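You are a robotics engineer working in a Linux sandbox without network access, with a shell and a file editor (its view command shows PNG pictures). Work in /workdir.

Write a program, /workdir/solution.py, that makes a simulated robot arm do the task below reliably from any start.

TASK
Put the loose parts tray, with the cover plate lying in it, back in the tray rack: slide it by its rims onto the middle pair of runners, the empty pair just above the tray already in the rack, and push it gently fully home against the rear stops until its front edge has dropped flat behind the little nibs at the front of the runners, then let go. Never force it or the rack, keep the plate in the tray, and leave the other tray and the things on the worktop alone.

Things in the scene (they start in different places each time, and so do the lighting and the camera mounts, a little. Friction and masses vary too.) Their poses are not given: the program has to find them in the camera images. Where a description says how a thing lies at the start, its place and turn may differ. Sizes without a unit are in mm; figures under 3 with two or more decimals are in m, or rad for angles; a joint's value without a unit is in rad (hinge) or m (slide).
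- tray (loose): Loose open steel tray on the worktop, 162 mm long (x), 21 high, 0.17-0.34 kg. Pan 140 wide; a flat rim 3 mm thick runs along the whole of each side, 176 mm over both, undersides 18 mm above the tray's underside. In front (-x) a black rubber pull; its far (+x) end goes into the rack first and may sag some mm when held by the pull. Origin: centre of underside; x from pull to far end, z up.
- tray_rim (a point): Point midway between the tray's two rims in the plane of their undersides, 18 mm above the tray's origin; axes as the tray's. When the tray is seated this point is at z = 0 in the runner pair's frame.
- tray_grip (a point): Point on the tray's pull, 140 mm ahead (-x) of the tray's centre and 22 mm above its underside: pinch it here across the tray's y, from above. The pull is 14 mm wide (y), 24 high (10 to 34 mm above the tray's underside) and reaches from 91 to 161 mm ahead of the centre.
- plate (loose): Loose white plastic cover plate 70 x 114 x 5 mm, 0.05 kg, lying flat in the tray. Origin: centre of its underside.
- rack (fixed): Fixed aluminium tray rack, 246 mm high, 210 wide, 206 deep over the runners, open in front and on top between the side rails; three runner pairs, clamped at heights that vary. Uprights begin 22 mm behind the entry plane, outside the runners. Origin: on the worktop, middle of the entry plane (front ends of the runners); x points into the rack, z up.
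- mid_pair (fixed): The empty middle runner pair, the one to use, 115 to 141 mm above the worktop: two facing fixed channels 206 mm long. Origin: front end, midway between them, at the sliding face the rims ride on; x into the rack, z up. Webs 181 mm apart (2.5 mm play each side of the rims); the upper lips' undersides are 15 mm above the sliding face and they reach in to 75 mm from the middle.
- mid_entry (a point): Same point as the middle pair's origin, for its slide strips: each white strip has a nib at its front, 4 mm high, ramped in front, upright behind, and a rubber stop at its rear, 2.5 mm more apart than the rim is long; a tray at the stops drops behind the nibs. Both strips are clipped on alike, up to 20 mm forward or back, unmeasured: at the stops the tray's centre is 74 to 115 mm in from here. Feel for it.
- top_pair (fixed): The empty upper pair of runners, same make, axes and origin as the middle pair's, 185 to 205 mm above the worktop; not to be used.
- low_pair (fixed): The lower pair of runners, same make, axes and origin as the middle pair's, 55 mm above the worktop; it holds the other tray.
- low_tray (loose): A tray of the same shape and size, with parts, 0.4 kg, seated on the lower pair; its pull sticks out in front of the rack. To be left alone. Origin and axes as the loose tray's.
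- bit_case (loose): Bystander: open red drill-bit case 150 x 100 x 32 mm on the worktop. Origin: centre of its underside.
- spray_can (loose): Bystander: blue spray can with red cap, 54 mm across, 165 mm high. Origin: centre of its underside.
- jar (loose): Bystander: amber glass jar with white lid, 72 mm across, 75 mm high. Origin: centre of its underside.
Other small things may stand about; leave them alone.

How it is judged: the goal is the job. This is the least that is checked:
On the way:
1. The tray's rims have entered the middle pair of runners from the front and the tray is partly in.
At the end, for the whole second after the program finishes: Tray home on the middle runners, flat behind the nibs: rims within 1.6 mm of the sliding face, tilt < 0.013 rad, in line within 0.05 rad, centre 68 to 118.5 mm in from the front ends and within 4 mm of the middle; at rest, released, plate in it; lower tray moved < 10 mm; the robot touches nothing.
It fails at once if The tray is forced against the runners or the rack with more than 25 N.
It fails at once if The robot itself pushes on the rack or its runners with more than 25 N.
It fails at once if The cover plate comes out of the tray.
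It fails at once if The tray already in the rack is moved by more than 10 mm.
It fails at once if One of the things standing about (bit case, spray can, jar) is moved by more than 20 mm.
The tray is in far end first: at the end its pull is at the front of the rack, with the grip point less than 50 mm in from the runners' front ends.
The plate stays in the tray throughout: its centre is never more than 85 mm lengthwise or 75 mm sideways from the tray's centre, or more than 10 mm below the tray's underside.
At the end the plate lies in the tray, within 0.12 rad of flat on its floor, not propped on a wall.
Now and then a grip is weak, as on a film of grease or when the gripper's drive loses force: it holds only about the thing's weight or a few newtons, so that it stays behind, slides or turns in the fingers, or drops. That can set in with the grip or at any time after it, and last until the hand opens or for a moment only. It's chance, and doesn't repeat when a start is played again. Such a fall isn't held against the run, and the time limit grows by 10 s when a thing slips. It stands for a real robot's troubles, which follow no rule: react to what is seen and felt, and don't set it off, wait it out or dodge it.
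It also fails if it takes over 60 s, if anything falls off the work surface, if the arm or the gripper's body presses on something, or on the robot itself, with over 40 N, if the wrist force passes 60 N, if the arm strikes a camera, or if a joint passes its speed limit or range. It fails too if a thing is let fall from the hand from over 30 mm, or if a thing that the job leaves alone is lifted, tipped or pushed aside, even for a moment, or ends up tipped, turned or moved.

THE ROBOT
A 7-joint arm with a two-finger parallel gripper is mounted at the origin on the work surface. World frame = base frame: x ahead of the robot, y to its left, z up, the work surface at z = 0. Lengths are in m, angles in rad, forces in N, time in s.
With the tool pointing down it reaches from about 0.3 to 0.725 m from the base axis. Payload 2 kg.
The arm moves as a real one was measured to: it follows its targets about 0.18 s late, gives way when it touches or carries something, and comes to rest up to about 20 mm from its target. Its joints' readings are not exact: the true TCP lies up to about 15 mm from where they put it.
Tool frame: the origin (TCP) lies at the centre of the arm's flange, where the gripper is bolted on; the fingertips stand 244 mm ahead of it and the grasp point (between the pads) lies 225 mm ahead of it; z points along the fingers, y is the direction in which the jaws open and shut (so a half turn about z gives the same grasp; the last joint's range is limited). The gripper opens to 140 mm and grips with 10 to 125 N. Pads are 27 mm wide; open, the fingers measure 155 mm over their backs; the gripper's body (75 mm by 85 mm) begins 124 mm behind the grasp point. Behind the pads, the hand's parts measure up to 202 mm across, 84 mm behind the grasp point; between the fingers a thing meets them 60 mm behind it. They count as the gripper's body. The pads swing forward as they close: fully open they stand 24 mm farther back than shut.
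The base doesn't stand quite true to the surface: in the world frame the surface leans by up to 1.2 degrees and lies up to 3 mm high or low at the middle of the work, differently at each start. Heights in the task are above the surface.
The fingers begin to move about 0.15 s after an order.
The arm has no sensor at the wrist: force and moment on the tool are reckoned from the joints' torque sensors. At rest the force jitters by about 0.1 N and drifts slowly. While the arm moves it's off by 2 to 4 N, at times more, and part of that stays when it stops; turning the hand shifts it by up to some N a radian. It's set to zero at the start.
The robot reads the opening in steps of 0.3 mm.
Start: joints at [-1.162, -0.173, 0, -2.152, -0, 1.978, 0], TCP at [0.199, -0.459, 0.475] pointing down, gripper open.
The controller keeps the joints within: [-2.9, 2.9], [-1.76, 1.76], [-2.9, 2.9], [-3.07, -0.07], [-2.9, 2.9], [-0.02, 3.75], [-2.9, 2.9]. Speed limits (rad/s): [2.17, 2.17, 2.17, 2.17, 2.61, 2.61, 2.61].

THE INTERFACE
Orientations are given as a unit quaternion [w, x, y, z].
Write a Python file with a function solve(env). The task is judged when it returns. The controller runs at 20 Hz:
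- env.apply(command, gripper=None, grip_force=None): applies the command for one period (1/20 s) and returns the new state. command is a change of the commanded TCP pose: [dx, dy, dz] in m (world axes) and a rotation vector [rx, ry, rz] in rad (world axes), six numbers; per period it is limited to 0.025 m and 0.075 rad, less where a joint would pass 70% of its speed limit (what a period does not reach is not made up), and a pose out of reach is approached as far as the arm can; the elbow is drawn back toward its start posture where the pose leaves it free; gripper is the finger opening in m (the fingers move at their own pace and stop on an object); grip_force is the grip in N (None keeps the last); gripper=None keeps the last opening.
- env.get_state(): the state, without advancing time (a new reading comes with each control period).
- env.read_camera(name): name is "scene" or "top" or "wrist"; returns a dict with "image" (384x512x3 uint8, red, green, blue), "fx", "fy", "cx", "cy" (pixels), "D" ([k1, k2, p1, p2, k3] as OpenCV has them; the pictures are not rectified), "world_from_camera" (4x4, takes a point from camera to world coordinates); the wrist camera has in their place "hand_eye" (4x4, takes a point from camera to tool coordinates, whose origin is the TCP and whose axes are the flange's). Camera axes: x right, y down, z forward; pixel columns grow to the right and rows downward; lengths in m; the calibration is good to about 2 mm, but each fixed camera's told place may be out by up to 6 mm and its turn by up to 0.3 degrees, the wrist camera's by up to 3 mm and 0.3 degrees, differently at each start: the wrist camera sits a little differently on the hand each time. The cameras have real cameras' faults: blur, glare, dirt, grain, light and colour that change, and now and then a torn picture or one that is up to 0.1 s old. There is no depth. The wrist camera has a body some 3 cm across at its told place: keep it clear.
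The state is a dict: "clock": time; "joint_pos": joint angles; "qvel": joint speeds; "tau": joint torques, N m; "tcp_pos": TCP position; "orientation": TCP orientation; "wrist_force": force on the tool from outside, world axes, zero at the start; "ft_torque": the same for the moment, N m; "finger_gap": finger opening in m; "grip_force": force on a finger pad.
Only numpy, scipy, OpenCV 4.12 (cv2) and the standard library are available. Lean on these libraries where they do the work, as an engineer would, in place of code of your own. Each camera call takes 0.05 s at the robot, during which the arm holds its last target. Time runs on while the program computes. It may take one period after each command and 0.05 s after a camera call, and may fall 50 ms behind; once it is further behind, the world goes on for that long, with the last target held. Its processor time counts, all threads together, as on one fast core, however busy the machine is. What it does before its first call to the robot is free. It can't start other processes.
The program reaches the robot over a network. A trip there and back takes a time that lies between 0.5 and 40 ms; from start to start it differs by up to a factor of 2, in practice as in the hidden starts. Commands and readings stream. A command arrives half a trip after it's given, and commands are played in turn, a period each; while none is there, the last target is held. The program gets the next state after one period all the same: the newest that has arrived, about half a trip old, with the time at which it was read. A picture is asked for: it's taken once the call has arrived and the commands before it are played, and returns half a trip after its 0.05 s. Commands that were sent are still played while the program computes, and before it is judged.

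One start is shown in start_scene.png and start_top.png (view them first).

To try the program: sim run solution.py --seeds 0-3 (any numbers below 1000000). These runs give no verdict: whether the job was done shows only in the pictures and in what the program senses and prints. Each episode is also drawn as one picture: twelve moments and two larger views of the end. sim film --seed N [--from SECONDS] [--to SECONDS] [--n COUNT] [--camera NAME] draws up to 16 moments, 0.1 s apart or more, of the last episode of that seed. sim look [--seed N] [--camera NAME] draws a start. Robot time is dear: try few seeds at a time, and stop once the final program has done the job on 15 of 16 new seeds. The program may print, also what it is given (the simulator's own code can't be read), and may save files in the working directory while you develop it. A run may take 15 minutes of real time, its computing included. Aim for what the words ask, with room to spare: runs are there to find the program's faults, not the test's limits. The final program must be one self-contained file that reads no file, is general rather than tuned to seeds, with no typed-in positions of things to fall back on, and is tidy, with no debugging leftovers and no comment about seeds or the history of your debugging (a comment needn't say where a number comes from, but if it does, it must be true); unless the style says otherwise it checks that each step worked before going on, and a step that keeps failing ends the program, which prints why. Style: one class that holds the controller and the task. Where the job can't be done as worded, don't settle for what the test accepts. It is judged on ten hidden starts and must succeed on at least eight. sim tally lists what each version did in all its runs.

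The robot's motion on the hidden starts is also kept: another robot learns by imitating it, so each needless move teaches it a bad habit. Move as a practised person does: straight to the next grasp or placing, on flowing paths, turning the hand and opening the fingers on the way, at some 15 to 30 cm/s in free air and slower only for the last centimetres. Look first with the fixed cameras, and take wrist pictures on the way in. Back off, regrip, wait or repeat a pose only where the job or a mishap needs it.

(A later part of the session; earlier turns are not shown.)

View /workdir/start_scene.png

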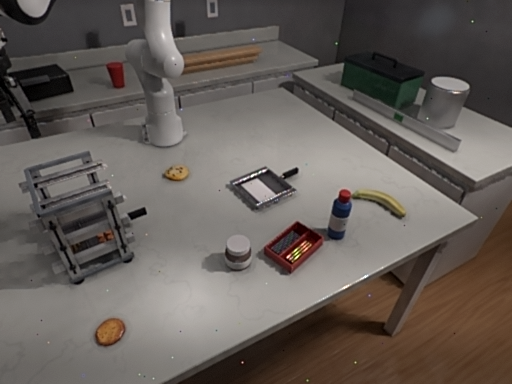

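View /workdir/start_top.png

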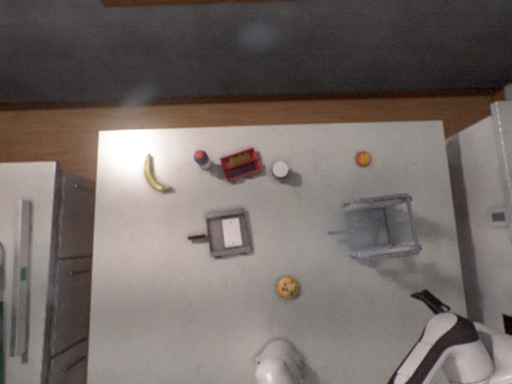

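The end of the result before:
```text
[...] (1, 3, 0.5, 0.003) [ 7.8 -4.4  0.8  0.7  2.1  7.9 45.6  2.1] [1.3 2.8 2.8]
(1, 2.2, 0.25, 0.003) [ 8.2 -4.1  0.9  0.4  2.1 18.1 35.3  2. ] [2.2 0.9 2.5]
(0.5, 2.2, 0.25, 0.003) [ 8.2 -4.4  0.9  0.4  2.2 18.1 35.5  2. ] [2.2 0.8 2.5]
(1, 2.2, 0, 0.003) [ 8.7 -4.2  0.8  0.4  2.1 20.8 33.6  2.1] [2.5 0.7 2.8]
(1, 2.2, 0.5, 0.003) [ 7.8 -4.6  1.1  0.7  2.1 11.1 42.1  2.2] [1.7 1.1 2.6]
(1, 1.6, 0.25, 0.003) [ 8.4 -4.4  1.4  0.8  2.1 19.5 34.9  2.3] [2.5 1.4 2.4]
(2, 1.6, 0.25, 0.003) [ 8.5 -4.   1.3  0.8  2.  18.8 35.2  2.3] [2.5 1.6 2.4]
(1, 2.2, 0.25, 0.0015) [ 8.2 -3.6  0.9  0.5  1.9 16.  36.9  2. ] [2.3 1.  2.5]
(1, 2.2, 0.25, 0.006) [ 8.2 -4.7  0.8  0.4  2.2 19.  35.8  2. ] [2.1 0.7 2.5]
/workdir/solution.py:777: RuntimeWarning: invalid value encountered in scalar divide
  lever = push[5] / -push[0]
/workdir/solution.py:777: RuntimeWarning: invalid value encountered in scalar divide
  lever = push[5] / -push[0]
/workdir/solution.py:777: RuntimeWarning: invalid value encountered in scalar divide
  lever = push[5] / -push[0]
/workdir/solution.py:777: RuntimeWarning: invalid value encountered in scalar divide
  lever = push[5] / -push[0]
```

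```bash
cd /workdir; python3 - <<'E'
import sys; sys.path[:0]=['dev','.']
from show import *
log,pics=pickle.load(open('data/ex1.pkl','rb')); ims=[]
from common import load0
def draw(p,T,c,z=7):
    v=make_view(p,T); im=cv2.resize(p['image'],None,fx=z,fy=z,interpolation=cv2.INTER_CUBIC); a=np.linspace(0,6.28,60)
    for r,h in ((.027,0),(.027,.125),(.016,.14),(.016,.165)):
        for u in (project(v,place(inv(T),np.c_[c[0]+r*np.cos(a),c[1]+r*np.sin(a),a*0+h]))+.5)*z: cv2.circle(im,tuple(u.astype(int)),1,(0,255,0),-1)
    u=(project(v,place(inv(T),[*c,.08]))*z).astype(int); return cv2.getRectSubPix(im,(400,620),(float(u[0]),float(u[1])))
for s,c in ((7,(.73,-.03)),(0,(.795,-.045)),(8,(.76,-.01)),(11,(.77,-.06))):
    p=load0(s)['scene']; ims.append(draw(p,p['world_from_camera'],c))
cv2.imwrite('pics/o2.png',np.hstack(ims)[...,::-1])
E
```

View /workdir/pics/o2.png

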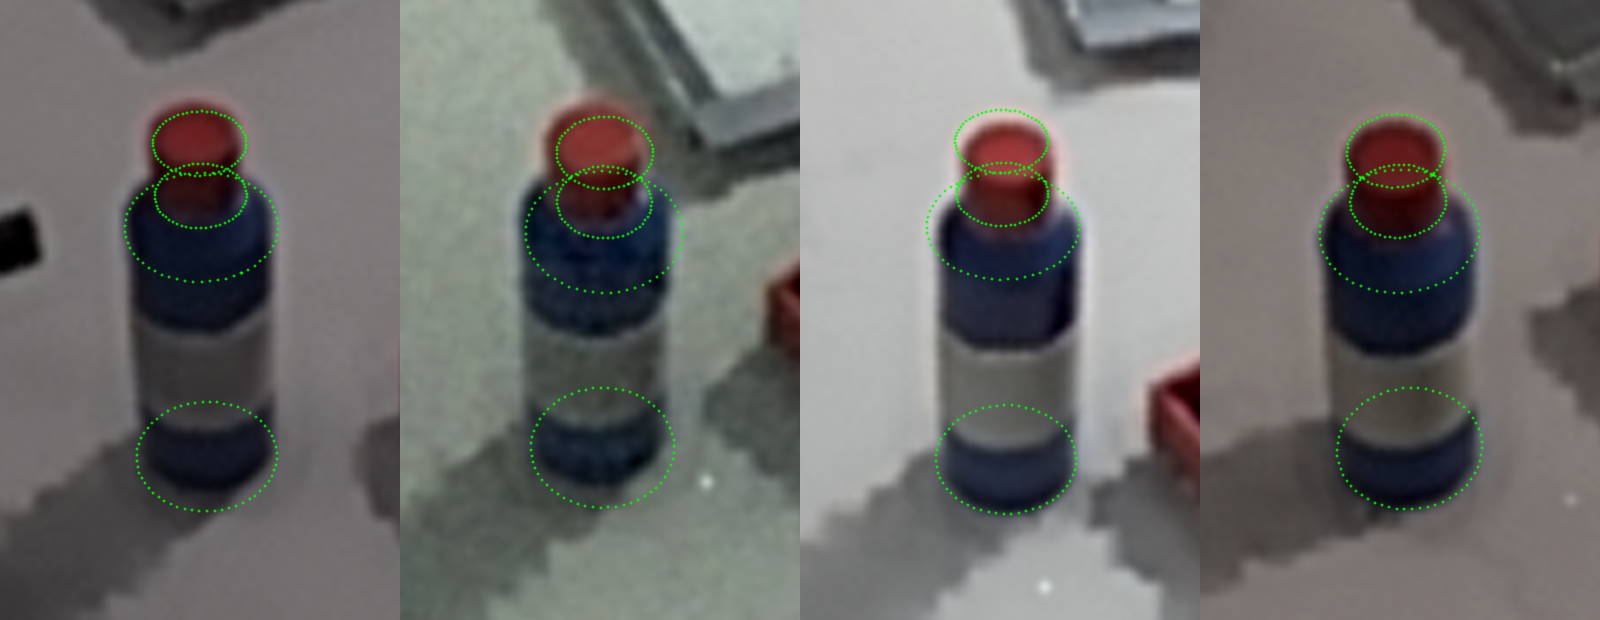

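```bash
cd /workdir; python3 - <<'E'
import sys; sys.path.insert(0,'dev')
import ed; from ed import *
rep("G = [2, 3, 0.5, 0.003]\n","")
rep("DELAY, LAG = 0.1, 0.1\n","DELAY, LAG = 0.1, 0.1  # the arm follows a target after a dead time, with a time constant\n")
rep("G[0] * PERIOD * error","PERIOD * error"); rep("G[1] * PERIOD","2.2 * PERIOD"); rep("G[2] * error","0.15 * error"); rep("wanted / G[3]","wanted / 0.003")
between("def find_can(views):","def hidden(",'''def find_can(views):
    """Where the spray can stands: under a red cap, with blue below that. The first view is from above."""
    score, caps = 0, []
    for view in views:
        image = cv2.blur(view.picture["image"].astype(np.float32), (3, 3)) + 20
        worktop = np.median(image[150:300:4, 150:350:4], axis=(0, 1))
        red, green, blue = cv2.split(np.log(image / worktop).astype(np.float32))
        caps.append(plan_view(view, np.clip(red - np.maximum(green, blue), 0, 0.5), 0.161))
        body = plan_view(view, np.clip(blue - red, 0, 0.5), 0.115)
        score = score + cv2.blur(caps[-1], (3, 3)) + cv2.blur(body, (9, 9))
    centre = PLAN[np.unravel_index(score.argmax(), score.shape)]
    for _ in range(3):
        near = np.linalg.norm(PLAN - centre, axis=2) < 0.022
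        redness = caps[0][near]
        centre = np.average(PLAN[near], axis=0, weights=np.maximum(redness - 0.4 * redness.max(), 1e-9))
    return centre


''')
rep('''# Outlines for the first search''','''def grid_of(xs, ys, zs):
    return np.array(list(itertools.product(xs, ys, zs))) / 1000


# Points on the undersides of the carried tray and of the fingers on its pull.
CARGO = np.r_[grid_of(np.linspace(-81, 81, 19), (-88, -79, 79, 88), [18]),
              grid_of(np.linspace(-81, 81, 13), np.linspace(-70, 70, 11), [0]),
              grid_of(np.linspace(-161, -91, 8), (-7, 7), [10]),
              grid_of((-155, -135, -110), (-13, 13), [8]), grid_of((-180, -155, -130), (-30, 0, 30), [55])]
CAN_SHAPE = (0.027, 0.135), (0.017, 0.165)  # radius and height of the body and of the cap


def clearance(tray_poses, can):
    """The least distance from the spray can to the carried tray in any of its poses."""
    points = np.concatenate([place(T, CARGO) for T in tray_poses]) - can
    across = np.hypot(points[:, 0], points[:, 1])
    gaps = [np.c_[across - radius, points[:, 2] - height] for radius, height in CAN_SHAPE]
    return min((np.hypot(*np.maximum(g, 0).T) + np.minimum(g.max(1), 0)).min() for g in gaps)


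def slide_pose(depth, tilt=0.0, swing=0.0):
    """The tray's pose in the entry's frame when its far end is `depth` into the runners.

    The rims enter midway between nib and upper lip. Past the nibs the far end comes down to the
    strips while the front stays above the nibs. To pass something standing before the rack, the
    pull can start out raised by `tilt` and swung by `swing`, given up as the channels demand.
    """
    share = np.interp(depth, [0.05, 0.15], [0, 1])
    height = np.interp(depth, [0.035, 0.07], [0.005, 0.001]) if tilt else 0.007 - 0.0065 * share
    pitch = max(0.03 * share, min(tilt, (0.0105 - height) / max(depth, 1e-3)))
    yaw = np.sign(swing) * min(abs(swing), 0.003 / max(depth + 0.023, 1e-3))
    return pose(depth, yaw * max(depth, 0) / 2, height, pitch=pitch, yaw=yaw) @ inv(FAR_END)


# Outlines for the first search''')
rep("def fit(view, model, guess, doubt, blocker=None):","def fit(view, model, guess, doubt, blocker=None, wide=True):")
rep('''    the guess, as an information matrix and vector. `blocker` is a model and pose in the way.
''','''    the guess, as an information matrix and vector. `blocker` is a model and pose in the way.
    Unless `wide`, the guess is only refined.
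''')
rep("for coarse in (True, False):","for coarse in (True, False) if wide else (False,):")
rep("def slide_votes(view, model, T, blocker=None):","def slide_votes(view, model, T):")
rep("    pieces = visible_pieces(view, model, T, blocker)\n    where, strength = find_steps(view, pieces, 16)","    pieces = visible_pieces(view, model, T, None)\n    where, strength = find_steps(view, pieces, 16)")
rep("APPROACH_DEPTH = -0.045  # where the carry ends and the straight slide begins\n","ENOUGH_ROOM = 0.02\n")
rep('''SLOTS =''','''PINCH = twists_at(np.eye(4), np.eye(6), GRIP_POINT)
CREEP = PINCH @ variances(4e-4, 1e-4, 3e-4, 5e-4, 0.002, 5e-4) @ PINCH.T
SLIP = PINCH @ variances(0.005, 0.001, 0.004, 0.003, 0.03, 0.003) @ PINCH.T
SLOTS =''')
rep("        self.poses, self.can = {}, None\n","        self.poses, self.worktop = {}, None\n        self.can = None  # in the rack's frame\n")
rep("        self.grip, self.nudge, self.inside = None, np.zeros(2), False\n","""        self.grip, self.nudge, self.inside = None, np.zeros(2), False
        self.first_depth = self.tilt = self.swing = None
""")
rep("        self.target, self.stepped_at = target","        self.target, self.stepped_at = target")
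rep("                self.can = find_can(views)\n",'                self.can = place(inv(self.poses["rack"]), [*find_can(views), 0])\n')
rep("candidates(views, RACK_OUTLINE, 2)","candidates(views, RACK_OUTLINE, 3)")
rep('''joints = (before["joint_pos"] + self.state["joint_pos"]) / 2''','''joints = 0.75 * before["joint_pos"] + 0.25 * self.state["joint_pos"]''')
rep("mistiming = 0.035","mistiming = 0.03")
between("    def observe_held(self, view):","def solve(env):",'''    def observe_held(self, view):
        """Track the tray in the hand; it can turn about the pinch and slide between the pads."""
        guess = view.pose @ inv(self.hand_eye) @ self.held
        blocker = (self.models["rack"], self.poses["rack"]) if self.inside else None
        doubt = self.held_doubt + CREEP
        found = fit(view, self.models["tray"], guess, doubt, blocker, wide=False)
        if found.match < max(0.9 * self.held_match, GOOD_MATCH):
            slipped = fit(view, self.models["tray"], guess, doubt + SLIP, blocker)
            if slipped.match > 1.15 * found.match:
                found, doubt = slipped, doubt + SLIP
        self.misses = self.misses + 1 if found.match < max(0.6 * self.held_match, GOOD_MATCH) else 0
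        if not self.misses:
            correction, self.held_doubt, _ = fuse(doubt, np.eye(6), FIT_NOISE, found)
            self.held = self.held @ moved(np.eye(4), correction)
            self.held_match += 0.5 * (min(found.match, 0.5) - self.held_match)

    def grip_shift(self):
        """How far the pull has moved from where the hand was meant to hold it, in the tray's axes."""
        return place(self.grip @ HAND_TOOL @ self.held, GRIP_POINT) - GRIP_POINT

    def watch(self, interval, rack=False):
        """Take a wrist picture if one is due, and raise a Mishap if the tray has slipped."""
        if self.state["finger_gap"] < 0.004:
            raise Mishap("the tray slipped out of the fingers")
        if not self.due(0.1 if self.misses else interval):
            return
        view = self.wrist_view()
        self.observe_held(view)
        turn = twist_between(np.eye(4), self.grip @ HAND_TOOL @ self.held)[4]
        if self.misses > 1 or abs(turn) > 0.12 or (np.abs(self.grip_shift()) > [0.025, 0.012, 0.016]).any():
            raise Mishap("the tray slipped in the fingers")
        if rack and not self.misses:
            self.observe(view, "rack")

    def in_view(self, name):
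        """Whether the wrist camera looks at the thing from its front."""
        seen = inv(self.camera_pose(self.state["joint_pos"])) @ self.poses[name]
        x, y, z = place(seen, {"rack": [0.04, 0, 0.1], "tray": [0, 0, 0.02]}[name])
        return abs(x) < 0.6 * z and -0.7 * z < y < -0.03 * z and seen[0, 1] < -0.6

    # ------------------------------------------------------------ planning

    def hand_for(self, tray):
        """The hand's pose that gives the held tray a pose in the entry's frame."""
        return self.entry @ tray @ inv(self.hold) @ TOOL_HAND

    def hand_at(self, depth):
        return self.hand_for(slide_pose(depth, self.tilt, self.swing))

    def far_end(self):
        """Where the held tray's far end is in the entry's frame."""
        return (inv(self.entry) @ self.tool @ self.held @ FAR_END)[:3, 3]

    def can_at_entry(self):
        return self.can - [0, 0, self.models["rack"].slides[0]]

    def choose_entry(self):
        """The plainest way into the runners that leaves room to the spray can."""
        can, best = self.can_at_entry(), (-np.inf,)
        for tilt, swing, first in itertools.product((0, 0.12, 0.2, 0.28), (0, 0.05, 0.1), (-0.045, -0.033)):
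            way = first, tilt, swing * np.sign(can[1])
            room = clearance([slide_pose(d, *way[1:]) for d in np.arange(first - 0.005, 0.19, 0.008)], can)
            best = max(best, (min(room, ENOUGH_ROOM) - 0.01 * tilt - 0.02 * swing, room, way))
            if room > ENOUGH_ROOM:
                break
        if best[1] < 0:
            raise Failure(f"the spray can stands in the only way into the runners, by {-1000 * best[1]:.0f} mm")
        self.first_depth, self.tilt, self.swing = best[2]

    def choose_grip(self):
        """Lean the hand back as far as the arm's reach allows; with less lean, pinch nearer the pan."""
        stations = [self.tray, pose(z=0.06) @ self.tray]
        if not self.inside:
            stations += [self.entry @ slide_pose(d, self.tilt, self.swing) for d in (self.first_depth - 0.015, 0.04)]
        for lean in np.radians(np.arange(36, -1, -2)):
            forward = np.interp(lean, np.radians([20, 32]), [0.02, 0])
            self.grip = pose(*GRIP_POINT + [forward, 0, 0], pitch=-lean) @ pose(z=0.011)
            if all(reachable(T @ self.grip) for T in stations):
                return

    def way_in(self, start, rack):
        """Over the rack, past its front so that the camera sees into it, and down to the pull."""
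        grasp = coordinates(self.tray @ self.grip)
        above = grasp + [0, 0, 0.07, 0, 0, 0]
        front = coordinates(rack @ pose(-0.10, 0, 0.33, pitch=-0.5))
        front[0] += 0.3 * (above[0] - front[0])
        rise = start + (front - start) * [0, 0.2, 1.2, 0, 0, 0.2]
        over = start + (front - start) * [0.7, 0.6, 1.3, 0, 0.7, 0.75]
        near = above + (front - above) * [0.15, 0.15, 0.5, 0, 0, 0.15]
        return [rise, over, front, near, above, grasp]

    def way_back(self, start):
        """To the pull again: straight if it still lies between the fingers, else from above."""
        grasp = coordinates(self.tray @ self.grip)
        if np.linalg.norm((start - grasp)[:2]) < 0.02 or self.inside:
            return [grasp]
        height = max(start[2], grasp[2] + 0.06)
        return [np.r_[start[:2], height, start[3:]], np.r_[grasp[:2], height, grasp[3:]], grasp]

    def way_to_rack(self, start, bend, rise):
        """Up, clear of the rack's front and the lower tray's pull, and into line with the runners."""
        far = inv(self.entry) @ pose(*start) @ HAND_TOOL @ self.hold @ FAR_END
        depth = far[0, 3] + 0.088 * abs(far[0, 1])
        inward, away = np.r_[self.entry[:2, 0], 0, 0, 0, 0], np.r_[self.entry[:2, 1], 0, 0, 0, 0]
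        away *= -np.sign(self.can[1])
        up = np.array([0, 0, rise, 0, 0, 0])
        clear = start + inward * min(0, -0.06 - depth)
        end = coordinates(self.hand_at(self.first_depth))
        run_up = 0.015 if bend else np.clip(self.first_depth - depth / 2, 0.03, 0.09)
        lined_up = end - run_up * inward
        lift = clear + (end - start) * [0, 0, 0.55 - self.tilt / 2, 0, 0, 0] + up / 2
        high = clear + (lined_up - clear) * [0.3, 0.3, 1, 1, 1, 0.3] + bend * away + up
        way = [lift, high, lined_up + up / 2, end]
        if bend:
            way.insert(2, lined_up + min(bend, 0.05) * away - 0.015 * inward + up)
        return way

    def choose_detour(self, start):
        """The least sideways bend and extra height of the carry that leave room to the spray can."""
        to_entry, to_tray, best = inv(self.entry), HAND_TOOL @ self.hold, (-np.inf,)
        for rise, bend in itertools.product((0, 0.04, 0.08), (0, 0.02, 0.05, 0.1)):
            path = spline([start] + self.way_to_rack(start, bend, rise), np.linspace(0, 1, 25))
            rooms = [clearance([to_entry @ pose(*p) @ to_tray for p in part], self.can_at_entry())
                     for part in (path, path[[0, -1]])]
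            best = max(best, (min(rooms[0], ENOUGH_ROOM) - 0.02 * (bend + rise), bend, rise))
            if rooms[0] > min(ENOUGH_ROOM, rooms[1] - 0.002):
                break
        return best[1:]

    # ------------------------------------------------------------ the steps

    def reach_for_pull(self, first):
        """Bring the open fingers round the pull, looking at the rack and the tray on the way."""
        self.choose_grip()
        self.comply(False)
        self.gap, self.squeeze = OPENING, GRIP_FORCE
        start, rack = coordinates(self.hand), self.poses["rack"]
        for left in self.follow(lambda: self.way_in(start, rack) if first else self.way_back(start), 0.3):
            if self.inside:
                continue
            if left > 0.004 and self.due(0.2):
                name = "tray" if self.in_view("tray") else "rack"
                if self.in_view(name):
                    self.observe(self.wrist_view(), name)
            if left < 0.03 and not self.sightings["tray"]:
                raise Mishap("the wrist camera does not show the tray where it should be")
        for _ in range(30):
            if np.linalg.norm((self.tool @ TOOL_HAND - self.tray @ self.grip)[:3, 3]) < 0.005:
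                return
            self.step(self.tray @ self.grip)
        raise Mishap("the hand did not get to the pull")

    def close_fingers(self):
        self.gap = 0.0
        self.comply(True)
        for _ in range(30):
            self.step(self.tray @ self.grip)
            gaps = [s["finger_gap"] for s in list(self.history)[-3:]]
            if gaps[-1] < 0.03 and np.ptp(gaps) < 4e-4:
                break
        if not 0.004 < self.state["finger_gap"] < 0.018:
            raise Mishap("the fingers did not close on the pull")
        if self.worktop is None:
            self.worktop = self.poses["tray"]
        self.hold = self.held = inv(self.tool) @ self.tray
        self.held_doubt = variances(0.002, 0.003, 0.002, 0.01, 0.01, 0.015)
        self.held_match, self.misses = 0.0, 0
        found = fit(self.wrist_view(), self.models["tray"], self.poses["tray"], self.held_doubt, self.rack_in_way())
        if found.match > GOOD_MATCH:
            correction, self.held_doubt, _ = fuse(self.held_doubt, np.eye(6), FIT_NOISE, found)
            self.hold = self.held = self.held @ moved(np.eye(4), correction)
            self.held_match = found.match

    def rack_in_way(self):
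        return (self.models["rack"], self.poses["rack"]) if self.inside else None

    def carry(self):
        self.comply(False)
        start = coordinates(self.hand)
        detour = self.choose_detour(start)
        self.doubt[:6, :6] += variances(5e-4, 5e-4, 0.001, 0.001, 0.002, 0.001)
        for left in self.follow(lambda: self.way_to_rack(start, *detour), 0.22, arrival=0.04):
            if np.linalg.norm((self.load(0, 3) - self.load(8, 8))[:3]) > 11:
                raise Mishap("the tray touched something on the way")
            self.watch(0.25, rack=left < 0.04)

    def deeper(self, depth, limit):
        """The next depth along the slide, for a speed limit that holds for the hand."""
        here, there = (slide_pose(d, self.tilt, self.swing) for d in (depth, depth + 0.002))
        stretch = np.linalg.norm(place(there, GRIP_POINT) - place(here, GRIP_POINT)) / 0.002
        return depth + self.advance(limit) / stretch

    def blocked(self, push, limit):
        """Whether the tray meets resistance: some force with the arm falling behind, or much force."""
        lag = ((self.expected - self.tool) @ self.hold @ FAR_END)[:3, 3] @ self.entry[:3, 0]
        return -push[0] > np.interp(lag, [0.001, 0.003, 0.012], [2 * limit, limit, 2]) or np.linalg.norm(push[:3]) > 12

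    def enter(self):
        """Put the rims' far ends into the channels, feeling for their front edges."""
        depth, lead = self.first_depth, 0.088 * abs(self.swing)
        for attempt in range(5):
            rest, waited = self.load(0, 5), 0
            while True:
                error = self.far_end() - (slide_pose(depth, self.tilt, self.swing) @ FAR_END)[:3, 3]
                waiting = (np.abs(error[1:]) > [0.0012, 0.002]).any() and -0.014 < depth + lead < -0.002 and waited < 30
                waited += waiting
                depth = self.deeper(depth, 0.004 if waiting else 0.04)
                self.step(self.hand_at(depth))
                if depth < -0.025:
                    rest = self.load(0, 6)
                elif depth > 0 and self.trim_anchor is None:
                    self.comply(True)
                push = self.load(0, 3) - rest
                if self.blocked(push, 4.0):
                    break
                if self.far_end()[0] > 0.012:
                    return depth, rest
                self.watch(0.2, rack=True)

            # One rim on a web turns the tray, and shows the side; otherwise the height is wrong.
            lever = push[5] / max(-push[0], 2)
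            print(f"blocked at the entry, {lever * 1000:.0f} mm to the side")
            if abs(lever) > 0.04 and attempt != 2:
                self.nudge[0] -= 0.002 * np.sign(lever)
            else:
                self.nudge[1] = -0.003 if self.nudge[1] > 0 else 0.003
            clear = self.far_end()[0] - 0.014
            while depth > clear:
                depth -= 0.003
                self.step(self.hand_at(depth))
            self.comply(False)
            for _ in range(6):
                self.step(self.hand_at(depth))
                self.watch(0.15, rack=True)
            self.speed = 0.0
        raise Failure("the tray does not go into the runners")

    def slide_home(self, depth, rest):
        """Slide the tray in until it is felt to meet the stops."""
        self.inside = True
        offset = twist_between(self.hand_at(depth), self.hand)
        while True:
            reached = self.far_end()[0]
            ahead = max(HOME_DEPTHS[0] - 0.004 - reached - 0.25 * self.speed, 0)
            depth = self.deeper(depth, min(0.11, np.sqrt(0.028 ** 2 + 0.4 * ahead)))
            offset *= 0.85
            self.step(moved(self.hand_at(depth), offset))
            near_stops = self.far_end()[0] > HOME_DEPTHS[0] - 0.006
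            if self.blocked(self.load(0, 3) - rest, 4.5 if near_stops else 6.0):
                if near_stops:
                    return depth
                raise Mishap("the tray sticks in the runners")
            if reached > HOME_DEPTHS[1] + 0.012:
                raise Mishap("the stops were not felt")
            if near_stops and slid - self.grip_shift()[0] > 0.006:
                raise Mishap("the fingers slide along the pull")
            if not near_stops:
                rest += 0.1 * (self.load(4, 5) - rest)
                slid = self.grip_shift()[0]
            self.watch(0.3, rack=reached < 0.1)

    def let_down(self, depth, push, pitch):
        """Ease off until the tray is pushed in by no more than `push`, and lower its pull to a pitch."""
        here = (inv(self.entry) @ self.tool @ self.hold @ FAR_END)[0, 3]
        start = slide_pose(depth, self.tilt, self.swing)
        offset = twist_between(self.hand_for(start), self.hand)
        _, side, height, _, start_pitch, yaw = twist_between(np.eye(4), start @ FAR_END)
        rest_height = -0.001 if pitch > -0.01 else height
        for share in np.linspace(0, 1.3, 14)[1:]:
            eased = np.interp(share, [0, 0.3, 1, 1.3], [depth, here + push, here + push, here - 0.002])
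            far = pose(eased, side, np.interp(share, [0, 1], [height, rest_height]),
                       pitch=np.interp(share, [0, 1], [start_pitch, pitch]), yaw=yaw)
            self.step(moved(self.hand_for(far @ inv(FAR_END)), offset))

    def open_fingers(self):
        if self.held is not None:
            self.poses["tray"] = self.camera_pose(self.state["joint_pos"]) @ inv(self.hand_eye) @ self.held
        self.gap, self.held, self.speed = OPENING, None, 0.0
        for _ in range(30):
            self.step()
            if self.state["finger_gap"] > 0.026:
                return
        raise Failure("the fingers do not open")

    def check_home(self):
        """See that the released tray lies where the hand left it, far enough in and down off the nibs."""
        for _ in range(3):
            view, model, left_at = self.wrist_view(), self.models["tray"], self.poses["tray"]
            found = fit(view, model, left_at, 2 * CREEP + SEARCH_MARGIN / 4, self.rack_in_way(), wide=False)
            elsewhere = fit(view, model, left_at, SLIP, self.rack_in_way())
            if elsewhere.match > 1.15 * found.match:
                found = elsewhere
            if found.match > GOOD_MATCH:
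                seen = inv(self.poses["rack"] @ pose(z=self.models["rack"].slides[0])) @ found.pose
                centre, side, _ = place(seen, [0, 0, 0.018]) * 1000
                rise = place(seen, [-0.12, 0, 0.018])[2] * 1000
                report = f"centre {centre:.1f} mm in and {side:.1f} mm aside, pull {rise:.1f} mm above its seated height"
                if centre > 69 and rise < 2.8:
                    return report
                raise Mishap(f"the tray is not home: {report}")
            self.step()
        raise Mishap("the tray is not seen in the rack")

    # ------------------------------------------------------------ after a mishap

    def set_down(self):
        """Lower a slipped tray, which hangs with its far end on the worktop, letting it turn in the fingers."""
        self.squeeze = 12
        self.comply(False)
        start = coordinates(self.hand)
        level = self.flat_under(self.hand @ inv(self.grip))
        drop = max(start[2] - (level @ self.grip)[2, 3], 0)
        depth = (inv(self.entry) @ level @ FAR_END)[0, 3]
        back = max(0.221 - np.sqrt(max(0.221 ** 2 - drop ** 2, 0)), min(depth + 0.085, drop))
        end = coordinates(level @ pose(-back) @ self.grip)
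        for _ in self.follow(lambda: [start + (end - start) * [0.7, 0.7, 0.3, 0.5, 0.5, 0.5], end], 0.12):
            pass
        for _ in range(4):
            self.step()

    def flat_under(self, tray):
        """The tray's pose if it lay on the worktop with its pull straight below."""
        seen = inv(self.worktop) @ tray
        x, y, _ = place(seen, GRIP_POINT)
        return self.worktop @ pose(x, y, yaw=np.arctan2(seen[1, 0], seen[0, 0])) @ pose(-GRIP_POINT[0])

    def guesses(self, lost):
        """Where a tray that left the hand at the pose `lost` may have come to rest."""
        if self.inside:
            for forward, pitch in itertools.product((0, -0.02), (0, -0.06, -0.15, -0.3)):
                yield lost @ pose(forward) @ FAR_END @ pose(pitch=pitch) @ inv(FAR_END)
        if self.worktop is not None:
            for forward, pitch in itertools.product((0, 0.03, -0.03), (0, -0.3)):
                yield self.flat_under(lost) @ pose(forward - 0.081) @ pose(0, 0, -0.04 * pitch, pitch=pitch) @ pose(0.081)

    def find_tray_again(self, lost):
        """Look for the released tray: near where it was lost, then from higher up with all cameras."""
        model, doubt = self.models["tray"], variances(0.012, 0.008, 0.005, 0.015, 0.03, 0.05)
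        for attempt in range(3):
            view = self.wrist_view()
            guesses = list(self.guesses(lost))
            if attempt:
                guesses += candidates([view] + self.fixed_views(), TRAY_OUTLINE, 5)
            blocker = self.models["rack"], self.poses["rack"]
            lower_tray = self.poses["rack"] @ pose(0.094, 0, 0.037)
            fits = [f for f in (fit(view, model, T, doubt, blocker) for T in guesses)
                    if np.linalg.norm((f.pose - lower_tray)[:3, 3]) > 0.035]
            found = max(fits, key=lambda f: f.match, default=None)
            if found and found.match > GOOD_MATCH + 0.04:
                self.poses["tray"], self.sightings["tray"] = found.pose, 1
                self.doubt[6:12], self.doubt[:, 6:12] = 0, 0
                self.doubt[6:12, 6:12] = 4 * SEARCH_MARGIN
                self.update_frames(1)
                depth, side, height = (inv(self.entry) @ self.tray @ FAR_END)[:3, 3]
                self.inside = depth > 0.005 and abs(side) < 0.01 and abs(height - 0.006) < 0.015
                return
            self.comply(False)
            self.move_by((0, 0.04), (-0.03, 0.08))
        raise Failure("the tray cannot be found again")

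    def recover(self):
        """Let the tray come to rest, let go of it and find it again."""
        self.speed = 0.0
        if self.held is not None:
            depth = self.far_end()[0]
            self.inside = depth > 0.004 and (self.inside or self.trim_anchor is not None)
            if self.state["finger_gap"] > 0.004:
                if self.inside:
                    sent = (inv(self.entry) @ self.target @ self.hold @ FAR_END)[0, 3]
                    self.let_down(sent, 0, 0.02 if depth > 0.125 else -min(0.25, 0.007 / depth))
                else:
                    self.set_down()
        self.open_fingers()
        self.find_tray_again(self.poses["tray"])

    # ------------------------------------------------------------ the job

    def attempt(self, first):
        self.reach_for_pull(first)
        self.close_fingers()
        if self.inside:
            depth, rest = self.far_end()[0], self.load(0, 4)
        else:
            self.carry()
            depth, rest = self.enter()
        self.let_down(self.slide_home(depth, rest), 0.001, -0.006)
        self.open_fingers()
        return self.check_home()

    def run(self):
        self.survey()
        self.choose_entry()
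        for attempt in range(5):
            try:
                report = self.attempt(first=attempt == 0)
            except Mishap as mishap:
                print(f"{self.clock:.1f} s: {mishap}")
                self.recover()
                if self.clock > 52:
                    break
            else:
                self.comply(False)
                self.move_by((-0.015, 0.03), (-0.05, 0.06))
                return report
        raise Failure("too many mishaps")


''')
rep("        self.held, self.held_doubt, self.misses = None, None, 0  # the tray's pose in the tool frame\n","        self.held = self.held_doubt = None  # the tray's pose in the tool frame\n        self.held_match, self.misses = 0.0, 0\n")
rep('''        blocker = (self.models["rack"], self.poses["rack"]) if self.inside else None
        doubt = self''','''        blocker, doubt = self.rack_in_way(), self''')
rep('''        offset = twist_between(self.hand_at(depth), self.hand)
        while''','''        offset, slid = twist_between(self.hand_at(depth), self.hand), self.grip_shift()[0]
        while''')
rep('''        found = fit(self.wrist_view(), self.models["tray"], self.poses["tray"], self.held_doubt, self.rack_in_way())
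''','''        view = self.wrist_view()
        guess = view.pose @ inv(self.hand_eye) @ self.held
        found = fit(view, self.models["tray"], guess, self.held_doubt, self.rack_in_way())
''')
ed.s=ed.s[:ed.s.index("def solve(env):")]+'''def solve(env):
    try:
        print(f"tray home: {TrayRacker(env).run()}")
    except Failure as failure:
        print(f"stopped: {failure}")
'''
save()
s=open('dev/run.py').read()
s=s.replace("def fit(view,model,guess,doubt,blocker=None):","def fit(view,model,guess,doubt,blocker=None,wide=True):").replace("fit0(view,model,guess,doubt,blocker)","fit0(view,model,guess,doubt,blocker,wide)").replace("phase=me['phase'],blocker","phase=me['phase'],wide=wide,blocker").replace("'lower_behind_nibs'","'let_down'")
s=s.replace("PICS[0]['world","PICS[1]['world").replace("np.degrees(-S['coordinates'](r.grip)[4]).round()","None if r.grip is None else np.degrees(-S['coordinates'](r.grip)[4]).round(),'entry',r.first_depth,r.tilt,r.swing,'can',r.can.round(3)")
open('dev/run.py','w').write(s)
s=open('dev/show.py').read().replace("'lower_behind_nibs'","'let_down'"); open('dev/show.py','w').write(s)
E
cat > dev/t5.py <<'E'
import sys,time,os; os.environ['OMP_NUM_THREADS']='1'; sys.path[:0]=['dev','.']
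from solution import *; from common import load0
np.set_printoptions(precision=3,suppress=True,linewidth=170)
d=load0(0); Ts=[load0(s)['top']['world_from_camera'] for s in range(12)]; W=np.mean(Ts,0); u,_,vt=np.linalg.svd(W[:3,:3]); W[:3,:3]=u@vt
class E:
    def __init__(s,d): s.d=d
    def get_state(s): return s.d['state']
    def read_camera(s,c): return s.d[c]
def boxd(B,pts): return np.linalg.norm(np.maximum(np.maximum(B[None,:,:,0]-pts[:,None],pts[:,None]-B[None,:,:,1]),0),axis=2).min()
for s in list(range(12))+list(range(100,180)):
    r=TrayRacker(E(load0(s) if s<12 else d))
    if s>=100:
        p=dict(d['top'],image=cv2.imread(f'looks/top_{s}.png')[...,::-1].copy()); r.fixed_views=lambda:[make_view(p,W)]; r.vote=lambda *a:0
    t=time.process_time()
    try: r.survey(); r.choose_entry()
    except Failure as e: print(s,r.can,e); continue
    t=time.process_time()-t; r.choose_grip(); B=solid(r.models['rack']); B=np.r_[B,[[[-.023,0],[y,y+.015],[z-.005,z+.004]] for y in(.075,-.09) for z in r.models['rack'].slides[:2]]]
    st=coordinates(r.hand); P=spline([st]+r.way_in(st,r.poses['rack']),np.linspace(0,1,100))
    cl=min(boxd(B,place(inv(r.poses['rack'])@pose(*p),[[x,y,z] for x in(-.015,.015) for y,z in ((.04,0),(-.04,0),(0,-.02),(.08,.084),(-.08,.084))])) for p in P)
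    r.hold=inv(r.grip@HAND_TOOL); r.target=r.tray@r.grip@HAND_TOOL; st=coordinates(r.hand); t2=time.process_time(); de=r.choose_detour(st); t2=time.process_time()-t2
    C=spline([st]+r.way_to_rack(st,*de),np.linspace(0,1,100)); T=[pose(*p)@inv(r.grip) for p in C]
    c2=min(boxd(B,place(inv(r.poses['rack'])@X,CARGO)) for X in T); c3=clearance([inv(r.entry)@X for X in T],r.can_at_entry())
    c4=clearance([slide_pose(x,r.tilt,r.swing) for x in np.arange(r.first_depth,.19,.002)],r.can_at_entry()); L=round(np.degrees(-coordinates(r.grip)[4]))
    if min(c3,c4)<.025 or c2<.015 or cl<.03 or L<18 or any(de): print(s,'t %.2f %.2f'%(t,t2),r.can,'lean',L,(r.first_depth,r.tilt,float(r.swing)),de,'hand-rack,tray-rack,can carry,can slide',np.array([cl,c2,c3,c4]),all(reachable(pose(*p)) for p in P),all(reachable(pose(*p)) for p in C))
E
python3 dev/t5.py
```

```text
4 t 0.47 0.02 [-0.27   0.031  0.   ] lean 10 (-0.045, 0.12, 0.1) (0.02, 0.04) hand-rack,tray-rack,can carry,can slide [0.068 0.013 0.02  0.023] True True
7 [-0.103  0.077  0.   ] the spray can stands in the only way into the runners, by 15 mm
100 t 0.27 0.00 [0.078 0.204 0.   ] lean 10 (-0.045, 0, 0.0) (0, 0) hand-rack,tray-rack,can carry,can slide [0.    0.    0.041 0.089] True False
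105 t 0.29 0.00 [-0.016  0.176  0.   ] lean 36 (-0.045, 0, 0.0) (0, 0) hand-rack,tray-rack,can carry,can slide [0.073 0.008 0.066 0.061] True True
106 t 0.29 0.00 [-0.494  0.17   0.   ] lean 16 (-0.045, 0, 0.0) (0, 0) hand-rack,tray-rack,can carry,can slide [0.079 0.022 0.071 0.21 ] True True
109 t 0.30 0.00 [-0.213  0.12   0.   ] lean 8 (-0.045, 0, 0.1) (0, 0) hand-rack,tray-rack,can carry,can slide [0.076 0.014 0.02  0.021] True True
115 t 0.29 0.00 [-0.32   0.146  0.   ] lean 26 (-0.045, 0, 0.0) (0, 0) hand-rack,tray-rack,can carry,can slide [0.08  0.014 0.051 0.097] True True
117 t 0.27 0.00 [0.439 0.136 0.   ] lean 10 (-0.045, 0, 0.0) (0, 0) hand-rack,tray-rack,can carry,can slide [0.    0.    0.039 0.227] True False
118 [-0.125  0.039  0.   ] the spray can stands in the only way into the runners, by 14 mm
120 [-0.094  0.063  0.   ] the spray can stands in the only way into the runners, by 10 mm
121 t 0.30 0.01 [-0.368  0.066  0.   ] lean 36 (-0.045, 0, 0.0) (0.02, 0) hand-rack,tray-rack,can carry,can slide [0.095 0.022 0.043 0.055] True True
122 t 0.35 0.01 [-0.234  0.092  0.   ] lean 36 (-0.033, 0.28, 0.0) (0.05, 0) hand-rack,tray-rack,can carry,can slide [0.094 0.01  0.02  0.029] True True
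125 [-0.145  0.068  0.   ] the spray can stands in the only way into the runners, by 9 mm
134 [-0.139  0.092  0.   ] the spray can stands in the only way into the runners, by 4 mm
135 [-0.07   0.082  0.   ] the spray can stands in the only way into the runners, by 15 mm
136 [-0.08   0.095  0.   ] the spray can stands in the only way into the runners, by 6 mm
138 [-0.102  0.091  0.   ] the spray can stands in the only way into the runners, by 8 mm
144 t 0.34 0.03 [-0.228  0.038  0.   ] lean 36 (-0.033, 0.28, 0.0) (0.02, 0.08) hand-rack,tray-rack,can carry,can slide [0.076 0.01  0.015 0.015] True True
157 t 0.28 0.00 [0.048 0.169 0.   ] lean 14 (-0.045, 0, 0.0) (0, 0) hand-rack,tray-rack,can carry,can slide [0.067 0.022 0.097 0.054] True True
160 t 0.31 0.01 [-0.247  0.12   0.   ] lean 30 (-0.045, 0, 0.0) (0.05, 0) hand-rack,tray-rack,can carry,can slide [0.071 0.022 0.02  0.024] True True
164 t 0.30 0.01 [-0.321  0.057  0.   ] lean 30 (-0.045, 0, 0.05) (0.02, 0) hand-rack,tray-rack,can carry,can slide [0.071 0.018 0.025 0.026] True True
165 t 0.29 0.00 [-0.014  0.28   0.   ] lean 36 (-0.045, 0, 0.0) (0, 0) hand-rack,tray-rack,can carry,can slide [0.075 0.001 0.143 0.165] True True
168 [-0.062  0.106  0.   ] the spray can stands in the only way into the runners, by 1 mm
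174 t 0.39 0.00 [-0.113  0.138  0.   ] lean 36 (-0.045, 0, 0.0) (0, 0) hand-rack,tray-rack,can carry,can slide [0.094 0.022 0.024 0.023] True True
177 [-0.105  0.083  0.   ] the spray can stands in the only way into the runners, by 14 mm
178 t 0.30 0.00 [-0.43   0.227  0.   ] lean 14 (-0.045, 0, 0.0) (0, 0) hand-rack,tray-rack,can carry,can slide [0.08  0.022 0.074 0.209] True True
179 t 0.34 0.03 [-0.238 -0.005  0.   ] lean 12 (-0.033, 0.28, -0.0) (0, 0.08) hand-rack,tray-rack,can carry,can slide [0.068 0.01  0.012 0.012] True True
```

```bash
cd /workdir; cat > dev/t6.py <<'E'
import sys,time,os; os.environ['OMP_NUM_THREADS']='1'; sys.path[:0]=['dev','.']
from show import *; from common import load0
np.set_printoptions(precision=3)
d=load0(0); Ts=[load0(s)['top']['world_from_camera'] for s in range(12)]; W=np.mean(Ts,0); u,_,vt=np.linalg.svd(W[:3,:3]); W[:3,:3]=u@vt
class E:
    def get_state(s): return d['state']
    def read_camera(s,c): return d[c]
ims=[]
for s in (100,114,117,165,105,109):
    r=TrayRacker(E()); p=dict(d['top'],image=cv2.imread(f'looks/top_{s}.png')[...,::-1].copy()); v=make_view(p,W); r.fixed_views=lambda:[v]; r.vote=lambda *a:0; r.survey()
    print(s,[(coordinates(T)[[0,1,5]],round(float(fit(v,r.models['rack'],T,SURVEY_DOUBT).match),2)) for T in candidates([v],RACK_OUTLINE,3)],(inv(r.poses['rack'])@r.poses['tray']@FAR_END)[:2,3])
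    im=None
    for n in r.poses: im=M.overlay(p,inv(r.poses[n])@W,(solid(r.models[n])*1e3).reshape(-1,6),2.4,None,im)
    ims.append(im[280:800,380:1050])
cv2.imwrite('pics/o2.png',np.vstack([np.hstack(ims[:3]),np.hstack(ims[3:])])[...,::-1])
E
python3 dev/t6.py
```

View /workdir/pics/o2.png

```text
100 [(array([0.505, 0.315, 4.974]), 0.21), (array([ 0.69 , -0.125,  4.538]), 0.21), (array([0.595, 0.165, 6.37 ]), 0.12)] [ 0.644 -0.012]
114 [(array([ 0.545, -0.115,  4.8  ]), 0.24), (array([0.44 , 0.23 , 4.451]), 0.14), (array([0.47 , 0.225, 4.538]), 0.13)] [-0.221 -0.119]
117 [(array([0.535, 0.32 , 5.061]), 0.23), (array([ 0.665, -0.06 ,  4.625]), 0.2), (array([0.53 , 0.35 , 5.061]), 0.23)] [ 0.572 -0.075]
165 [(array([ 0.51 , -0.07 ,  4.887]), 0.29), (array([ 0.615, -0.125,  3.403]), 0.17), (array([ 0.435, -0.17 ,  0.262]), 0.17)] [-0.04   0.022]
105 [(array([ 0.6  , -0.08 ,  4.712]), 0.28), (array([0.54 , 0.17 , 4.538]), 0.22), (array([ 0.59 , -0.025,  1.745]), 0.1)] [-0.089 -0.092]
109 [(array([ 0.65 , -0.17 ,  4.625]), 0.31), (array([0.57 , 0.39 , 4.538]), 0.13), (array([ 0.655, -0.14 ,  4.625]), 0.27)] [-0.414 -0.189]
```

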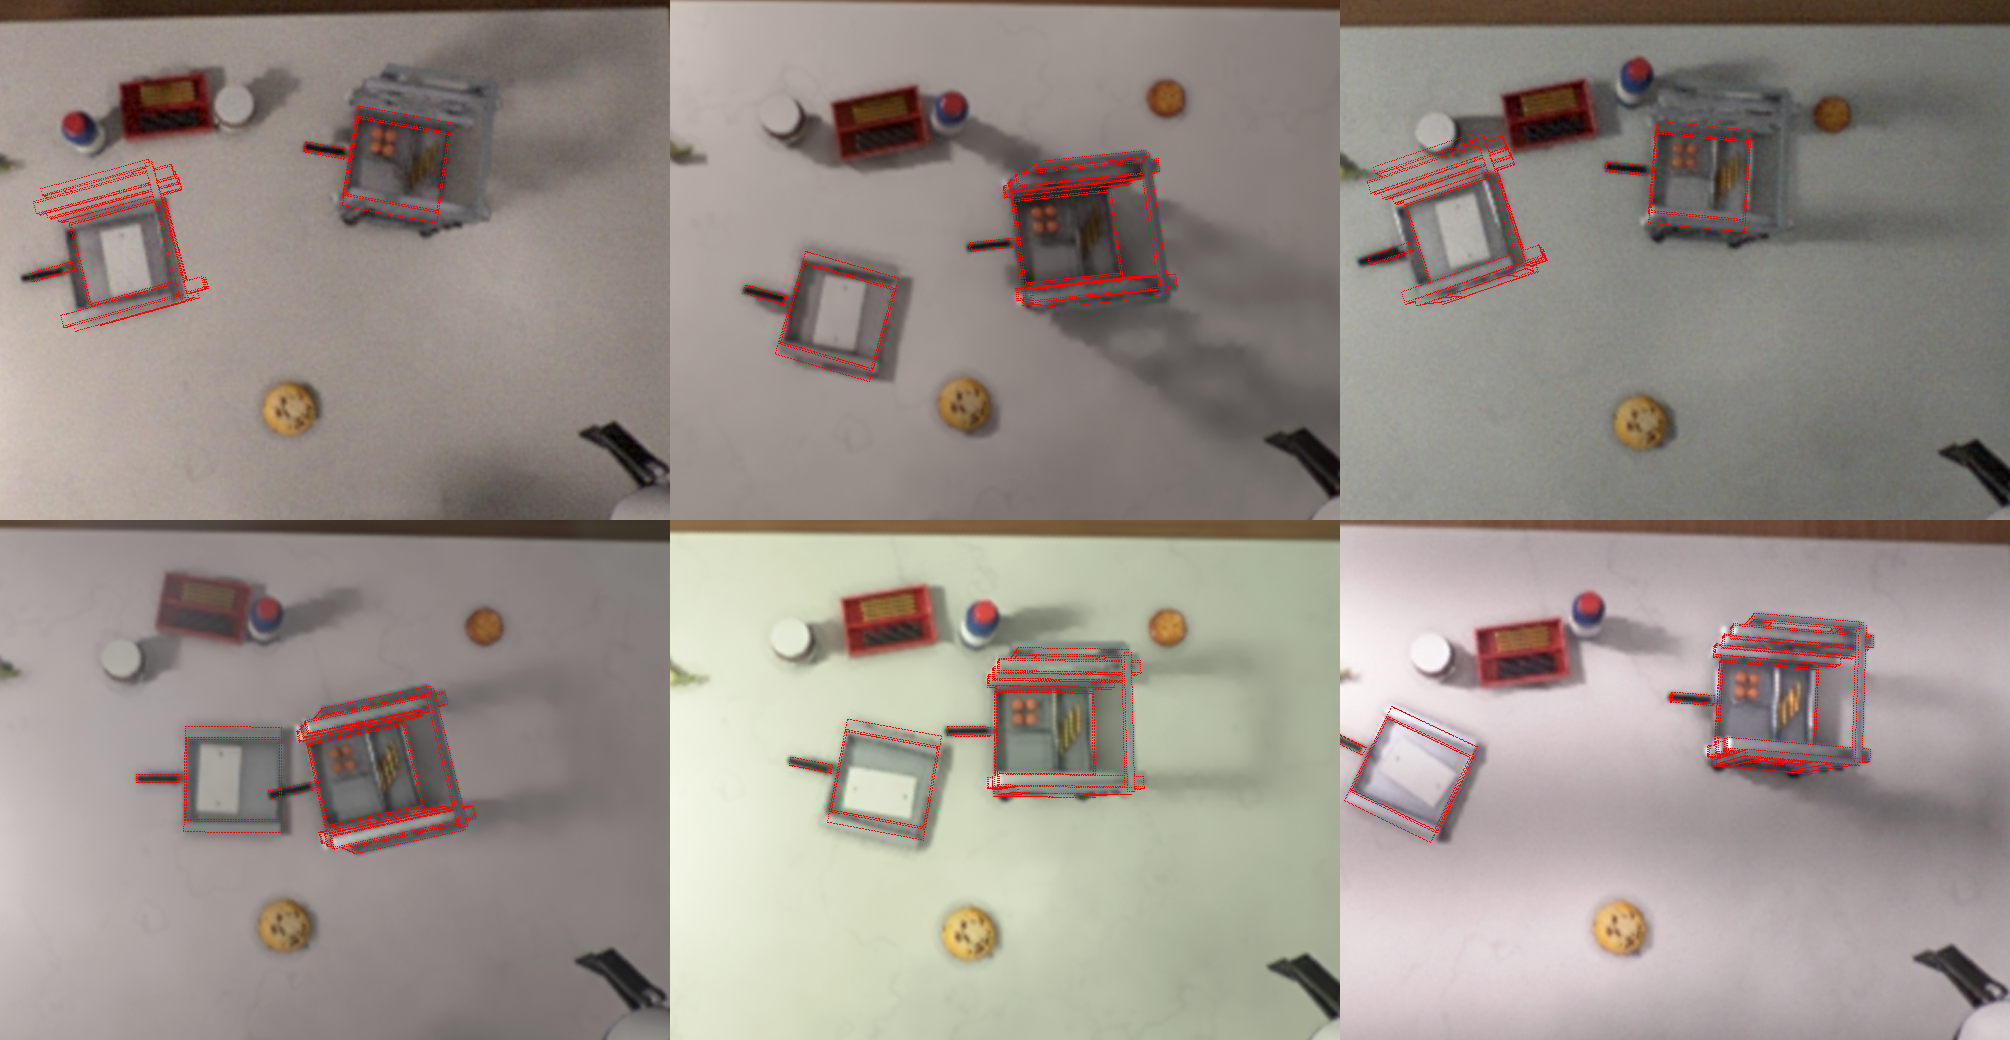

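```bash
cd /workdir; python3 - <<'E'
import sys; sys.path.insert(0,'dev')
import ed; from ed import *
rep("key=lambda fits: sum(f.match for f in fits))","key=lambda fits: np.prod([f.match + 0.03 for f in fits]))")
rep("if min(rack_match, tray_match) > 0.2:","if min(rack_match, tray_match) > 0.18:")
rep("ENOUGH_ROOM = 0.02","ENOUGH_ROOM = 0.016"); rep("- 0.01 * tilt - 0.02 * swing","- 0.015 * tilt - 0.02 * swing")
rep("        clear = start + inward * min(0, -0.06 - depth)\n","""        under_pull = abs(far[1, 3]) < 0.13
        back = min(0, (-0.095 if under_pull else -0.06) - depth)
        clear = start + inward * back
""")
rep("""        if bend:
            way.insert(2,""","""        if back < -0.015 and under_pull:
            way.insert(0, clear + [0, 0, 0.012, 0, 0, 0])
        if bend:
            way.insert(-2,""")
save()
E
python3 dev/t5.py | grep -v stands; for s in 6 4 1; do sim run dev/run.py --seeds $s; done
```

```text
4 t 0.49 0.00 [-0.27   0.031  0.   ] lean 8 (-0.033, 0, 0.1) (0, 0) hand-rack,tray-rack,can carry,can slide [0.068 0.003 0.013 0.014] True True
100 t 0.29 0.00 [0.078 0.204 0.   ] lean 10 (-0.045, 0, 0.0) (0, 0) hand-rack,tray-rack,can carry,can slide [0.    0.    0.042 0.089] True False
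106 t 0.30 0.00 [-0.494  0.17   0.   ] lean 16 (-0.045, 0, 0.0) (0, 0) hand-rack,tray-rack,can carry,can slide [0.079 0.022 0.071 0.21 ] True True
109 t 0.33 0.00 [-0.213  0.12   0.   ] lean 8 (-0.045, 0, 0.1) (0, 0) hand-rack,tray-rack,can carry,can slide [0.076 0.014 0.02  0.021] True True
117 t 0.32 0.00 [0.439 0.136 0.   ] lean 10 (-0.045, 0, 0.0) (0, 0) hand-rack,tray-rack,can carry,can slide [0.    0.    0.04  0.227] True False
121 t 0.30 0.01 [-0.368  0.066  0.   ] lean 36 (-0.045, 0, 0.0) (0.02, 0) hand-rack,tray-rack,can carry,can slide [0.095 0.022 0.043 0.055] True True
122 t 0.34 0.03 [-0.234  0.092  0.   ] lean 36 (-0.033, 0.12, 0.05) (0.02, 0.08) hand-rack,tray-rack,can carry,can slide [0.094 0.006 0.016 0.019] True True
144 t 0.58 0.05 [-0.228  0.038  0.   ] lean 36 (-0.033, 0.28, 0.0) (0.02, 0.08) hand-rack,tray-rack,can carry,can slide [0.076 0.01  0.015 0.015] True True
157 t 0.32 0.00 [0.048 0.169 0.   ] lean 14 (-0.045, 0, 0.0) (0, 0) hand-rack,tray-rack,can carry,can slide [0.067 0.022 0.097 0.054] True True
160 t 0.33 0.01 [-0.247  0.12   0.   ] lean 30 (-0.045, 0, 0.0) (0, 0) hand-rack,tray-rack,can carry,can slide [0.071 0.022 0.016 0.024] True False
164 t 0.30 0.01 [-0.321  0.057  0.   ] lean 28 (-0.033, 0, 0.0) (0, 0) hand-rack,tray-rack,can carry,can slide [0.071 0.01  0.016 0.022] True True
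174 t 0.31 0.00 [-0.113  0.138  0.   ] lean 36 (-0.045, 0, 0.0) (0, 0) hand-rack,tray-rack,can carry,can slide [0.094 0.022 0.024 0.023] True True
178 t 0.35 0.01 [-0.43   0.227  0.   ] lean 14 (-0.045, 0, 0.0) (0, 0) hand-rack,tray-rack,can carry,can slide [0.08  0.022 0.074 0.209] True True
179 t 0.68 0.05 [-0.238 -0.005  0.   ] lean 12 (-0.033, 0.28, -0.0) (0, 0.08) hand-rack,tray-rack,can carry,can slide [0.068 0.01  0.012 0.012] True True
seed 6: ran (14.37 s, 0.31 s of it while the program computed)
  peaks (forces smoothed over 0.04 s; joint_speed as a share of its limit): {'wrist_N': 7.52, 'joint_speed': 0.42}
  printed:
    tray home: centre 77.7 mm in and -1.4 mm aside, pull -2.6 mm above its seated height
    survey@0.0 reach_for_pull@0.5 close_fingers@5.3 carry@5.8 enter@7.0 slide_home@8.9 let_down@11.2 open_fingers@11.8 check_home@12.1 end@13.0
    lean 34.0 entry -0.045 0 0.0 can [-0.084  0.145  0.   ] slides [0.117  0.2018 0.0945] {'rack': 14, 'tray': 2}
    log 5 513955
seed 6 drawn, picture: /workdir/pics/film_19_6.png
1 run
seed 4: ran (20.02 s, 0.39 s of it while the program computed)
  peaks (forces smoothed over 0.04 s; joint_speed as a share of its limit): {'wrist_N': 42.25, 'joint_speed': 0.54}
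  printed:
    6.7 s: the hand did not get to the pull
    tray home: centre 114.9 mm in and -0.2 mm aside, pull -1.8 mm above its seated height
    survey@0.0 reach_for_pull@0.5 recover@6.7 open_fingers@6.7 find_tray_again@6.7 reach_for_pull@7.8 close_fingers@9.1 carry@9.6 enter@11.5 slide_home@13.3 let_down@16.8 open_fingers@17.5 check_home@17.7 end@18.6
    lean 6.0 entry -0.033 0 0.1 can [-0.27   0.031  0.   ] slides [0.139  0.205  0.0945] {'rack': 4, 'tray': 4}
    log 6 474803
seed 4 drawn, picture: /workdir/pics/film_20_4.png
1 run
seed 1: ran (15.6 s, 0.55 s of it while the program computed)
  peaks (forces smoothed over 0.04 s; joint_speed as a share of its limit): {'wrist_N': 6.94, 'joint_speed': 0.37}
  printed:
    tray home: centre 94.1 mm in and -1.1 mm aside, pull -2.6 mm above its seated height
    survey@0.0 reach_for_pull@0.8 close_fingers@5.5 carry@6.1 enter@8.0 slide_home@9.7 let_down@12.5 open_fingers@13.1 check_home@13.4 end@14.3
    lean 36.0 entry -0.045 0 0.0 can [-0.405  0.153  0.   ] slides [0.1355 0.2022 0.0948] {'rack': 14, 'tray': 3}
    log 7 479898
seed 1 drawn, picture: /workdir/pics/film_21_1.png
1 run
```

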